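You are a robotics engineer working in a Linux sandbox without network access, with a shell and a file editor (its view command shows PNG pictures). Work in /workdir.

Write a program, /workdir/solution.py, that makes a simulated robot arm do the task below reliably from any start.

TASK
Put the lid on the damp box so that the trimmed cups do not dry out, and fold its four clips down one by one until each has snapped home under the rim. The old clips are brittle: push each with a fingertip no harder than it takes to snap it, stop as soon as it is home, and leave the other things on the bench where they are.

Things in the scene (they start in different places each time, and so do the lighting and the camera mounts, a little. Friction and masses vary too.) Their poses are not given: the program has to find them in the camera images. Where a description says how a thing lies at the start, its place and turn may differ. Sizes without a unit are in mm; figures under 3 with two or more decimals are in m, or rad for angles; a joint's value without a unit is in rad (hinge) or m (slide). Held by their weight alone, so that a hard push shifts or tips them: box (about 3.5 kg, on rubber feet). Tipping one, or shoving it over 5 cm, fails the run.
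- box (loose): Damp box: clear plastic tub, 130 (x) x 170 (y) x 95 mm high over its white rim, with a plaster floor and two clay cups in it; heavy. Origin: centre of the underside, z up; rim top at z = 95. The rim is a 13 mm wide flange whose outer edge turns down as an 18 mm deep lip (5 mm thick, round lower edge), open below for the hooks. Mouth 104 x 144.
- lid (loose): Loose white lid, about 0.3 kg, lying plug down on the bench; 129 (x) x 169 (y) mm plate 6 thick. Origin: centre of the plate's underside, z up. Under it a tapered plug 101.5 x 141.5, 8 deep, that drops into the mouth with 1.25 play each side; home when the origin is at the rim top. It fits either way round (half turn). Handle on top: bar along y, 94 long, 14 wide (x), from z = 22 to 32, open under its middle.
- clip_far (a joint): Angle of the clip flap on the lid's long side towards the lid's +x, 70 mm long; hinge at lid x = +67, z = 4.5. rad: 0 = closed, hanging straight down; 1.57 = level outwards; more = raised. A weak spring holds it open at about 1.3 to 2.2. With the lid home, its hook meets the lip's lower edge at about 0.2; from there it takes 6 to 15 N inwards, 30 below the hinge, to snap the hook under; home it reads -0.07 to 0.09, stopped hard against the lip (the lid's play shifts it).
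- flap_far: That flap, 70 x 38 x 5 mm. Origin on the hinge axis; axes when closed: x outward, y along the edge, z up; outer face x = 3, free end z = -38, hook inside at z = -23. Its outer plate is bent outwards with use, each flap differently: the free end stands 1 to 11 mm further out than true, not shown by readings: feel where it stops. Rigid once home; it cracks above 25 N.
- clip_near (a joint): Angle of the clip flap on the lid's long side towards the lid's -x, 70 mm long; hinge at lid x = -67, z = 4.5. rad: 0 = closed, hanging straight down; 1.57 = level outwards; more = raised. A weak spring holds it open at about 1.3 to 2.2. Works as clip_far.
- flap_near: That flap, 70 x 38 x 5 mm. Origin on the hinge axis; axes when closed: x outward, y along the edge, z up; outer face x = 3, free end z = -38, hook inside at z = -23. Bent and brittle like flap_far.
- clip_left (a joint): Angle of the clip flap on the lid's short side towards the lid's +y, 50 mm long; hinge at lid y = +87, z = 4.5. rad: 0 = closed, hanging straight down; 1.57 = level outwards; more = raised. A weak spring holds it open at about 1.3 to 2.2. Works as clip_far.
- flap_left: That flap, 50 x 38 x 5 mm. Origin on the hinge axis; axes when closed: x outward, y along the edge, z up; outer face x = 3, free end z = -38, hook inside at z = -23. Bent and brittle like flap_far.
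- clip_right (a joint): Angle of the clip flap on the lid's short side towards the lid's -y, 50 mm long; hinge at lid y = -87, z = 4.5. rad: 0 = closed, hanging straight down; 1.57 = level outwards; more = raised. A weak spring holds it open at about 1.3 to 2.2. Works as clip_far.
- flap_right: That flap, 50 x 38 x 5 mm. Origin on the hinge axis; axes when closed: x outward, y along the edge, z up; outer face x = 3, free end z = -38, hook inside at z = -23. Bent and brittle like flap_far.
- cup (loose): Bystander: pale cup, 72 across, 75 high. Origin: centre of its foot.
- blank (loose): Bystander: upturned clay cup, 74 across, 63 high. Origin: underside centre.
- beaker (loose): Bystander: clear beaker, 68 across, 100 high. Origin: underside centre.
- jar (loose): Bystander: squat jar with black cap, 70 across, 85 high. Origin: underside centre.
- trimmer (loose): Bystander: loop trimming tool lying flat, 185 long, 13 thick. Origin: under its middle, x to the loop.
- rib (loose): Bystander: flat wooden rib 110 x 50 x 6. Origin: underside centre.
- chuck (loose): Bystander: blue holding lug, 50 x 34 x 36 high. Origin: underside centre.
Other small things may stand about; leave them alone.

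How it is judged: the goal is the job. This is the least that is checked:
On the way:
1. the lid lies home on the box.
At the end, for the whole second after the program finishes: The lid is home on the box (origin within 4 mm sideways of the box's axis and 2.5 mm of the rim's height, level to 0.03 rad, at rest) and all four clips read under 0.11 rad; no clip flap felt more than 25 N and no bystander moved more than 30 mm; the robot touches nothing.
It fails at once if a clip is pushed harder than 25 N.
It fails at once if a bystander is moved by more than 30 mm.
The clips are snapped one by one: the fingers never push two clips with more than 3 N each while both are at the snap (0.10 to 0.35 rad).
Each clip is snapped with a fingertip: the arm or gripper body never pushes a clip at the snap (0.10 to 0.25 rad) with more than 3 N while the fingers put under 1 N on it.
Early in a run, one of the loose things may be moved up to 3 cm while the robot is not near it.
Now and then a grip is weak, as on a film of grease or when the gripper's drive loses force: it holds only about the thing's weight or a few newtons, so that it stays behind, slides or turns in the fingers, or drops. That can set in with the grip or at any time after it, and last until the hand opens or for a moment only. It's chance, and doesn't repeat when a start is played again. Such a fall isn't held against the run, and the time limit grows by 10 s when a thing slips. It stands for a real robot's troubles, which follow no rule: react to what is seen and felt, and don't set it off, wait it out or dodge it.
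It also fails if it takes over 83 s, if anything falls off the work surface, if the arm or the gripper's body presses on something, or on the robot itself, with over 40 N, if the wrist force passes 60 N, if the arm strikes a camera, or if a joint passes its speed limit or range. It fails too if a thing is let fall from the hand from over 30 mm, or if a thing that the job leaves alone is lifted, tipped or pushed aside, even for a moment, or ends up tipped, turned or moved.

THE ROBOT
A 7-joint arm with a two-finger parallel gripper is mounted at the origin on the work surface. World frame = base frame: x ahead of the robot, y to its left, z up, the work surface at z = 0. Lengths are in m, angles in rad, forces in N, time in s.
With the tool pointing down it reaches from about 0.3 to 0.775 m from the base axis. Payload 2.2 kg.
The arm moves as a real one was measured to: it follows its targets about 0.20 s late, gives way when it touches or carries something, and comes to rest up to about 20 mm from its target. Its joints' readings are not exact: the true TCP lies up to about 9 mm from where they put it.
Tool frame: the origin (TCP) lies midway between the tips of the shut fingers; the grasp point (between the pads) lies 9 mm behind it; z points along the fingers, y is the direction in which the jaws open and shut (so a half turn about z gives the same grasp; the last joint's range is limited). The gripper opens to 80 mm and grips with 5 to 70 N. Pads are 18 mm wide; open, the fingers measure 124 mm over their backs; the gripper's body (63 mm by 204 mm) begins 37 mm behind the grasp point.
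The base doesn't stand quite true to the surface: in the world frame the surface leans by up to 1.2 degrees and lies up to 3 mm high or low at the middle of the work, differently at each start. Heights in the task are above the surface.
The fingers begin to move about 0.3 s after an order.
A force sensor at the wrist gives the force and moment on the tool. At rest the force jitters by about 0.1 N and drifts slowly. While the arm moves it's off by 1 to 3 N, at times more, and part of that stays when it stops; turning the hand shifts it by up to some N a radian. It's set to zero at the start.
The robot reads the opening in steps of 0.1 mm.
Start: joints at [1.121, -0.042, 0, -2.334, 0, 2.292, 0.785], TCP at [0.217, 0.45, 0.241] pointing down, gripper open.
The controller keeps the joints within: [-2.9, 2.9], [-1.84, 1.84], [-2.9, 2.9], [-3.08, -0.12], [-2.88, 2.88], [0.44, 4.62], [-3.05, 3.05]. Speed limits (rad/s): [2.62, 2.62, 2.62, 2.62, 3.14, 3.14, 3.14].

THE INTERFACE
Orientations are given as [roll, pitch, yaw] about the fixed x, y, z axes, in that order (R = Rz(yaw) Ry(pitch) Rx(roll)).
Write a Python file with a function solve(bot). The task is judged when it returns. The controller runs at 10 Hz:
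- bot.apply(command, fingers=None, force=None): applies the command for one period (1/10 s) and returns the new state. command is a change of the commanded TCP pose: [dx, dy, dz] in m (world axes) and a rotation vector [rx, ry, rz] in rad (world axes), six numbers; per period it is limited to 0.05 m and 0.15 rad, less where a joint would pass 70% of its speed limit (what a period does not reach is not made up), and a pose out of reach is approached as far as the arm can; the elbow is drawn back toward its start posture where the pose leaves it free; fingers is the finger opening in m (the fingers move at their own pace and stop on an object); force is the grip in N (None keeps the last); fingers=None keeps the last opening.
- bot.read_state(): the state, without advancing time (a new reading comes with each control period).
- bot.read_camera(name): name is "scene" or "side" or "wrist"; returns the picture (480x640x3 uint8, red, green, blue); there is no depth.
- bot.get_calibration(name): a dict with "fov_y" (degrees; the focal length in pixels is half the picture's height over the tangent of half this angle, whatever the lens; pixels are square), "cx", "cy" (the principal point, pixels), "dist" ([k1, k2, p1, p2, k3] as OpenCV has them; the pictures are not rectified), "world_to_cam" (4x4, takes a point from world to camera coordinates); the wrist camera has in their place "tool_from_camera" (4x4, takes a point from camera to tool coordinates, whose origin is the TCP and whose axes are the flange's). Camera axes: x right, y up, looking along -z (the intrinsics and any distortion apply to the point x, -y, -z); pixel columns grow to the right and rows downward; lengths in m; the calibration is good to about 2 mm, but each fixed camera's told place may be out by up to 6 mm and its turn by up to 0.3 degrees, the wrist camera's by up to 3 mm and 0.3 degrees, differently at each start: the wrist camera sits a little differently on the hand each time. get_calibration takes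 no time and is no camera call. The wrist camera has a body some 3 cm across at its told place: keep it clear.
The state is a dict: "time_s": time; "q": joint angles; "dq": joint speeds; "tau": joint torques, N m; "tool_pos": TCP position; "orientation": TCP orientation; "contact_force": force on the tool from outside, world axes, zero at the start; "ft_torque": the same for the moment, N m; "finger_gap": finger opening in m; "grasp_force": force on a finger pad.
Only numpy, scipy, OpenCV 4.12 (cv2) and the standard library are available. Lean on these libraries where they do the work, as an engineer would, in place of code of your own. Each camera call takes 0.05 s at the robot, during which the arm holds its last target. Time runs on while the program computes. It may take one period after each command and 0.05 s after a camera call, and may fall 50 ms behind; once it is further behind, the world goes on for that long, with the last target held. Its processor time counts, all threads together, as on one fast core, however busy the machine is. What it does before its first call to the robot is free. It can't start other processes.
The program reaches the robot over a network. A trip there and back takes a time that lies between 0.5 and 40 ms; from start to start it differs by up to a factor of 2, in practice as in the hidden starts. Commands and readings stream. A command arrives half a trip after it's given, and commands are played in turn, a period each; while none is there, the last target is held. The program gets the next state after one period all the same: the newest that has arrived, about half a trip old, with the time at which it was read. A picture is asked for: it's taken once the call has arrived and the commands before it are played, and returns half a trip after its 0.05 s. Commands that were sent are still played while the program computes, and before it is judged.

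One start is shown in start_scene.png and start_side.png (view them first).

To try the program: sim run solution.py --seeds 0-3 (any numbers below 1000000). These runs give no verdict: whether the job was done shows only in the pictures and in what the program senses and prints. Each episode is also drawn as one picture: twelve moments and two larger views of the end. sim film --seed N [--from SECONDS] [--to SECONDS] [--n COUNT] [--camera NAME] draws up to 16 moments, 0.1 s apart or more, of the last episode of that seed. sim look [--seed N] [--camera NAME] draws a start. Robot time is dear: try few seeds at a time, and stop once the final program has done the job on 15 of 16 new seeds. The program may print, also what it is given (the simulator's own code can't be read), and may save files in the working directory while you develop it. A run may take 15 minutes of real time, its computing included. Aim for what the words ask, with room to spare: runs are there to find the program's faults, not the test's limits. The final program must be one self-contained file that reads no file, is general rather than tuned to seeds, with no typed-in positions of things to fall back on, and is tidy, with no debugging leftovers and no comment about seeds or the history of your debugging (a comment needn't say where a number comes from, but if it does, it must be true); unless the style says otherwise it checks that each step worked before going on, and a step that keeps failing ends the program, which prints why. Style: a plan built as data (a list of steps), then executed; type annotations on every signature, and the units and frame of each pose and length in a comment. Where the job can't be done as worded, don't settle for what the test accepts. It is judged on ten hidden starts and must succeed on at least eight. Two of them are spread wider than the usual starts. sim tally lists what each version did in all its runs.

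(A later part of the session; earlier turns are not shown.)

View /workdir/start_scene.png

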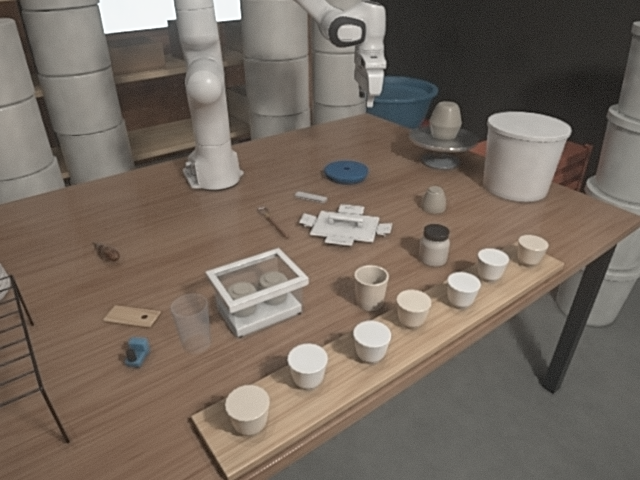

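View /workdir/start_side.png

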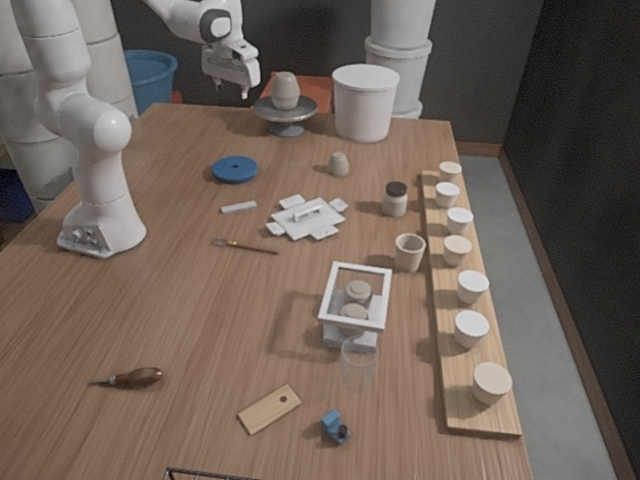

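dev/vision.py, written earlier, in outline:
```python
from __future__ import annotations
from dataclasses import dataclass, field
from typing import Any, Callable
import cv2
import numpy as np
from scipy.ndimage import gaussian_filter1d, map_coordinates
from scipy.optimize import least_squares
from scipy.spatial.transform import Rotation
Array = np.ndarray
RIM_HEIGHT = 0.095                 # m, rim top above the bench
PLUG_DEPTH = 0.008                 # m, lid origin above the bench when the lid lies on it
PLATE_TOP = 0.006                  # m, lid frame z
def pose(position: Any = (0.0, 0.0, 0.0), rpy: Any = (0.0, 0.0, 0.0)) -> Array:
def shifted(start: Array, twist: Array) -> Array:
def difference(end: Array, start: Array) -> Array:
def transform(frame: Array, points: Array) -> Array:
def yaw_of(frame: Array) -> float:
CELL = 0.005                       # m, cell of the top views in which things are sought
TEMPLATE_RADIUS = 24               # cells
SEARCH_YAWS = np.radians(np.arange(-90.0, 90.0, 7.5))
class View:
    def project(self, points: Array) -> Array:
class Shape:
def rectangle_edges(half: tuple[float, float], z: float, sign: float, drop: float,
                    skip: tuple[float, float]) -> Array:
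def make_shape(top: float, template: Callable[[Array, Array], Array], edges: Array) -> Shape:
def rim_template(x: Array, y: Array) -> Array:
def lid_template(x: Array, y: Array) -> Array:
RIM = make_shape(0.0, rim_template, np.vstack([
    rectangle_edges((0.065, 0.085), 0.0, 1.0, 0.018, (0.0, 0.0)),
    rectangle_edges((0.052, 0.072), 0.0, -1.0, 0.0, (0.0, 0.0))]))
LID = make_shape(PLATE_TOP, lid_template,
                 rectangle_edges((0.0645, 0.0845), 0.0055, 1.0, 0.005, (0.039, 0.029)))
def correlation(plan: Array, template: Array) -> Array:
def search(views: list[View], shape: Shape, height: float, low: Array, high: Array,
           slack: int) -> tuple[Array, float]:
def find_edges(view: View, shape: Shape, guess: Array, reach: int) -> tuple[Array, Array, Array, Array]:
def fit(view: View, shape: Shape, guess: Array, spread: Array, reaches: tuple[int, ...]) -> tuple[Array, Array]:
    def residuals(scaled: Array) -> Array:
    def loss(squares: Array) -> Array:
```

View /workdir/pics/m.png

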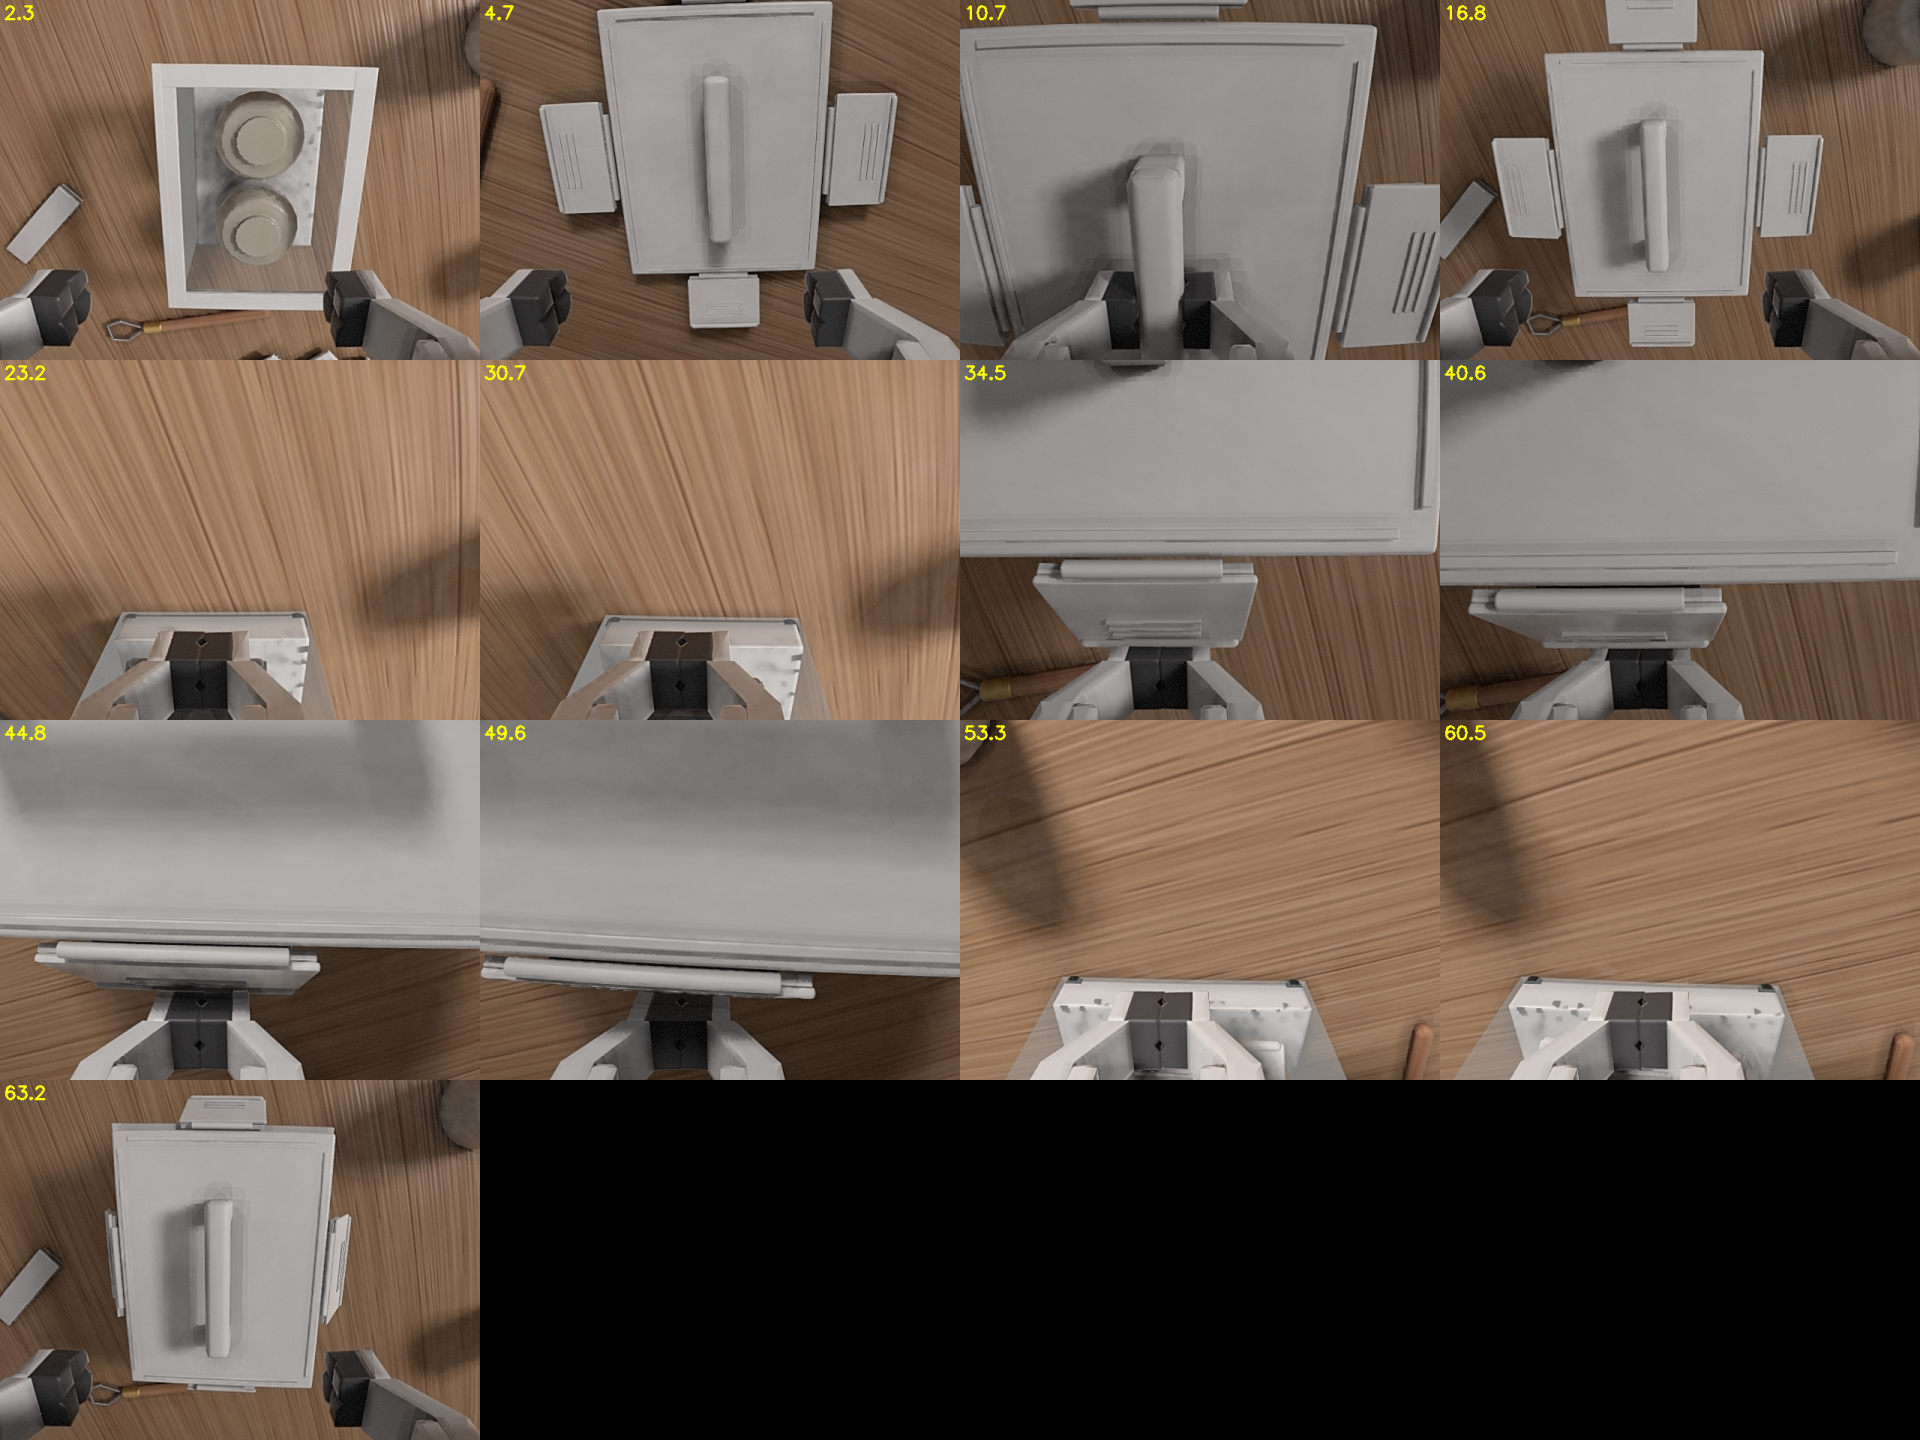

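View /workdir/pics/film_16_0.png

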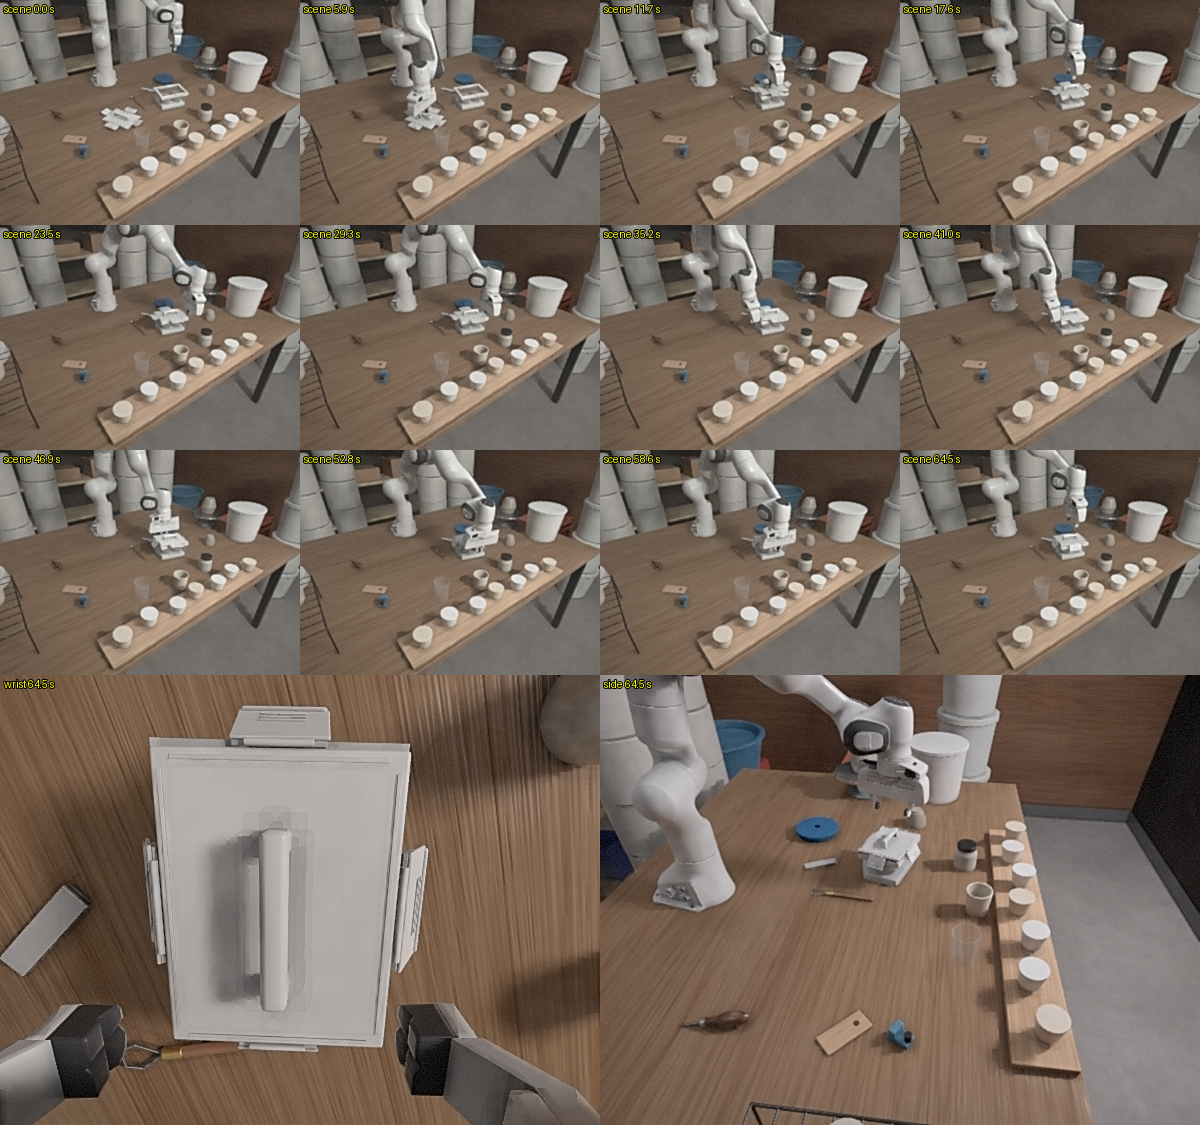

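```bash
cd /workdir; cat > dev/a1.py <<'E'
import sys,pickle; sys.path.insert(0,'dev')
from vision import *
np.set_printoptions(precision=1,suppress=True,linewidth=200)
D=pickle.load(open('dev/data/r_324541.pkl','rb'))
lid=pose((.5153,.1704,.1042),np.radians((-.1,-.3,-16.1)))
for nm,h,d,t0,t1 in(('left',np.pi/2,.087,23.1,29.7),('right',-np.pi/2,.087,34.4,39.7),('near',np.pi,.067,44.8,48.7),('far',0,.067,53.2,59.5)):
    H=lid@pose(rpy=(0,0,h))@pose((d,0,.0045)); print(nm)
    for c,k,s in D['log']:
        t=s['time_s']
        if t0-2.0<t<t0+.1 or t1-.1<t<t1+1:
            print('%.1f'%t,(transform(np.linalg.inv(H),s['tool_pos'])-(.0089,0,-.0013))*1e3,H[:3,:3].T@s['contact_force'])
im=[i[:,:,::-1] for n,i,s in D['shots'] if n=='wrist']
cv2.imwrite('pics/m.png',np.vstack([np.hstack([cv2.resize(im[k][200:,:480],None,fx=2,fy=2) for k in ks]) for ks in((6,7),(8,9))]))
E
python3 dev/a1.py; sim film --seed 0 --from 43 --to 50.5 --n 16 --camera side
```

View /workdir/pics/m.png

```text
left
21.2 [ 9.  11.  49.3] [0.8 0.3 0.6]
21.3 [12.7  9.  42.2] [ 1.   0.6 -0.3]
21.4 [15.   6.3 34.4] [-0.2  0.7 -0.5]
21.5 [19.3  3.2 27.6] [-0.2  0.6 -0.4]
21.6 [24.4  1.6 20.5] [ 0.   0.3 -0.3]
21.7 [28.8  1.5 12.3] [0.2 0.8 0.3]
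21.8 [31.5  1.6  3.5] [0.8 0.6 0.1]
21.9 [31.6  1.5 -5.4] [0.1 0.4 0. ]
22.0 [ 28.2   0.9 -14.6] [0.2 0.8 0.7]
22.1 [ 23.1  -0.8 -23.5] [-0.2  0.5 -0.1]
22.2 [ 20.6  -2.7 -28.4] [1.5 1.3 1.3]
22.3 [ 22.3  -3.5 -27.8] [ 0.1  0.6 -0.2]
22.4 [ 24.6  -3.2 -26.4] [ 0.1  0.4 -0.4]
22.5 [ 26.8  -2.  -25.2] [ 0.1  0.7 -0.3]
22.6 [ 27.8  -1.5 -24.5] [ 0.2  0.6 -0. ]
22.7 [ 27.3  -2.2 -24.2] [-0.   0.6 -0.2]
22.8 [ 25.9  -3.5 -24.1] [ 0.4  0.4 -0.3]
22.9 [ 25.2  -4.3 -24.1] [0.7 0.4 0. ]
23.0 [ 25.2  -4.4 -24.1] [ 0.6  0.6 -0.1]
23.1 [ 25.2  -4.3 -24.1] [ 0.3  0.4 -0.1]
29.7 [ 13.1  -3.3 -31.7] [18.   0.5  7.4]
29.8 [ 13.1  -3.4 -31.6] [17.9  1.1  7.2]
29.9 [ 14.7  -3.2 -30.9] [ 3.  -0.5  0.5]
30.0 [ 15.   -2.7 -30.9] [ 1.9 -0.8 -0. ]
30.1 [ 15.1  -1.3 -30.5] [ 0.4 -0.3  0. ]
30.2 [ 16.2   1.  -30.1] [-0.1  0.4 -0.1]
30.3 [ 19.    2.3 -30. ] [ 0.7  0.5 -0.2]
30.4 [ 21.    2.7 -30.6] [ 0.   0.4 -0.5]
30.5 [ 21.5   2.5 -31.4] [-0.2  0.1 -0.2]
30.6 [ 21.6   2.4 -32. ] [-0.3  0.4 -0.2]
30.7 [ 21.7   2.3 -32.2] [-0.2 -0.  -0.1]
right
32.4 [ 4.8  9.8 44.1] [ 2.2 -0.5  0.4]
32.5 [13.   6.8 44.8] [ 0.8 -0.3  0.8]
32.6 [15.6  4.  42.8] [ 0.3 -0.3  1.2]
32.7 [17.7 -0.8 36.6] [-0.5 -0.1  1.6]
32.8 [22.  -5.5 27.2] [-0.1 -0.5  0.6]
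32.9 [28.  -7.3 17.6] [ 0.4 -0.8  0.1]
33.0 [32.6 -7.   9. ] [ 0.2 -0.7 -0.2]
33.1 [33.9 -5.   2.5] [ 0.  -0.4 -0.2]
33.2 [31.7 -3.5 -2.3] [0.  0.3 0.1]
33.3 [31.2 -3.3 -7.7] [ 3.6 -0.   0.4]
33.4 [ 30.8  -3.3 -13.2] [ 5.6 -0.1  0.2]
33.5 [ 30.   -3.3 -18. ] [ 5.7 -0.3 -0.9]
33.6 [ 28.9  -3.3 -21.7] [ 4.3 -0.3 -1.4]
33.7 [ 27.8  -3.3 -23.9] [ 3.9 -0.3 -1.2]
33.8 [ 26.9  -3.5 -25.1] [ 3.5  0.6 -1. ]
33.9 [ 26.1  -3.5 -25.7] [ 3.3  0.1 -1. ]
34.0 [ 25.5  -3.3 -25.6] [ 3.6 -0.9 -1.1]
34.1 [ 24.5  -3.  -25.2] [ 3.  -1.  -1.2]
34.2 [ 23.4  -2.6 -24.7] [ 2.8 -1.1 -1.3]
34.3 [ 22.5  -2.3 -24.3] [ 2.3 -1.3 -1.5]
34.4 [ 22.2  -2.2 -24.2] [ 2.4 -1.1 -1.5]
39.7 [ 12.4  -2.5 -36.1] [18.8 -4.3  8.5]
39.8 [ 12.4  -2.5 -36.2] [18.6 -4.6  9. ]
39.9 [ 14.3  -2.2 -36.4] [ 2.7 -0.9  1.8]
40.0 [ 14.8  -2.  -36.4] [ 0.4 -0.4  0.1]
40.1 [ 15.6  -2.  -36.4] [-0.4 -0.8  0. ]
40.2 [ 18.5  -1.1 -36.5] [-0.3 -0.1  0.5]
40.3 [ 22.1  -0.  -36.7] [-0.1 -0.6  0.1]
40.4 [ 24.1   0.6 -36.8] [ 0.1 -0.5  0.3]
40.5 [ 24.1   0.6 -36.8] [-0.2 -0.2  0.2]
40.7 [ 23.    0.1 -36.8] [-0.3 -0.1  0.5]
near
42.9 [13.   2.1 44. ] [-1.9  1.1  0.2]
43.0 [15.9  0.8 41.9] [-2.1  0.9  0.6]
43.1 [20.2  1.3 35.7] [-2.1  0.6  1.1]
43.2 [25.4  2.6 26.9] [-1.9  0.6 -0.1]
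43.3 [29.9  3.9 17.7] [-1.8  1.2  0.4]
43.4 [32.6  5.   9. ] [-1.4  1.   0. ]
43.5 [32.8  4.4  2.1] [-1.7  1.3 -0.1]
43.6 [31.3  3.1 -2.6] [-1.9  1.   0.2]
43.7 [29.1  2.2 -7. ] [-1.6  1.4  0.9]
43.8 [ 26.8   1.7 -11.4] [-1.6  1.3  0.7]
43.9 [ 24.3   1.4 -15.2] [-1.6  1.5  0.5]
44.0 [ 22.5   1.3 -18.1] [-2.3  1.3  0.6]
44.1 [ 21.9   1.3 -20. ] [-2.2  1.5  0.5]
44.2 [ 22.2   1.7 -21.6] [-1.8  1.2  0.5]
44.3 [ 22.6   1.9 -22.5] [-2.   1.2  0.4]
44.4 [ 22.9   2.  -23. ] [-1.6  1.4  0.3]
44.5 [ 22.9   2.1 -23.2] [-1.5  1.   0.2]
44.6 [ 22.8   2.3 -23.2] [-1.6  1.   0.5]
44.7 [ 22.8   2.3 -23.2] [-2.1  1.1  0.3]
44.8 [ 22.9   2.  -23.2] [-1.7  1.5  0.2]
48.6 [ 14.9   0.1 -30.6] [10.8  4.8 12.3]
48.7 [ 14.7   0.1 -30.9] [11.9  4.9 14.1]
48.8 [ 14.7   0.  -30.9] [12.2  5.1 13.9]
48.9 [ 16.    0.1 -31.1] [3.8 0.7 5.2]
49.0 [ 17.7  -0.  -31.8] [-1.7  0.7  0.7]
49.1 [ 18.3   0.9 -32.3] [-2.4  1.1  0.6]
49.2 [ 20.2   2.  -33.4] [-1.7  0.9  0.2]
49.3 [ 22.4   2.4 -34.5] [-1.9  0.9  0.5]
49.4 [ 23.6   2.3 -34.9] [-1.9  1.3  0.3]
49.5 [ 23.8   2.3 -35. ] [-2.1  1.3  0.4]
49.7 [ 23.5   2.5 -35. ] [-2.3  1.3  0.3]
far
51.3 [  5.8 -13.   49.9] [ 2.8 -1.1  0.9]
51.4 [ 10.5 -10.   41.5] [ 2.4 -1.3  0. ]
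51.5 [13.4 -6.9 32.5] [ 2.  -0.7 -0.5]
51.6 [16.4 -4.2 24.4] [ 2.3 -0.6 -0.5]
51.7 [21.8 -2.9 17.6] [ 1.7 -1.3 -0.1]
51.8 [28.1 -2.8 11. ] [ 2.5 -1.6 -0.1]
51.9 [31.7 -2.8  3.3] [ 1.8 -1.7 -0.1]
52.0 [32.1 -1.1 -4.9] [ 2.8 -2.   0.5]
52.1 [ 28.5   1.9 -13.9] [ 1.7 -1.4 -0.1]
52.2 [ 23.8   4.4 -23.3] [ 1.7 -1.  -0.7]
52.3 [ 22.1   5.3 -28.8] [ 1.7 -1.3 -1.2]
52.4 [ 23.6   5.4 -28.6] [ 1.8 -1.5 -0.5]
52.5 [ 25.6   4.6 -27. ] [ 2.2 -1.2 -0.2]
52.6 [ 27.2   3.1 -25.3] [ 2.1 -1.5 -0.3]
52.7 [ 28.1   2.3 -24.2] [ 2.4 -1.4 -0.5]
52.8 [ 27.9   2.9 -23.9] [ 2.3 -1.1 -0.5]
52.9 [ 27.3   3.9 -24. ] [ 2.  -1.3  0.1]
53.0 [ 26.8   4.7 -24. ] [ 1.9 -1.  -0.2]
53.1 [ 26.8   4.7 -24. ] [ 1.9 -1.1 -0.6]
53.2 [ 27.2   3.9 -24.1] [ 2.  -1.3 -0.2]
59.5 [ 10.7   3.  -33.1] [20.9  0.6  1.3]
59.6 [ 10.8   3.  -33. ] [20.   0.2  1. ]
59.7 [ 12.6   2.9 -32.2] [ 5.8  0.9 -0.2]
59.8 [ 13.    2.1 -32.1] [ 3.8  0.  -0.2]
59.9 [ 13.2  -0.2 -31.9] [ 2.5 -0.3 -0.6]
60.0 [ 14.6  -3.  -31.4] [ 2.1 -1.7 -0.3]
60.1 [ 17.6  -4.7 -31.2] [ 2.3 -1.3 -0.6]
60.2 [ 19.7  -5.1 -31.9] [ 2.7 -1.3 -0.5]
60.3 [ 20.3  -4.7 -32.9] [ 1.9 -1.1  0. ]
60.4 [ 20.2  -4.  -33.6] [ 2.  -1.1 -0.2]
60.5 [ 20.2  -3.7 -33.8] [ 1.7 -1.  -0.2]
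picture: /workdir/pics/part_0_0.png
```

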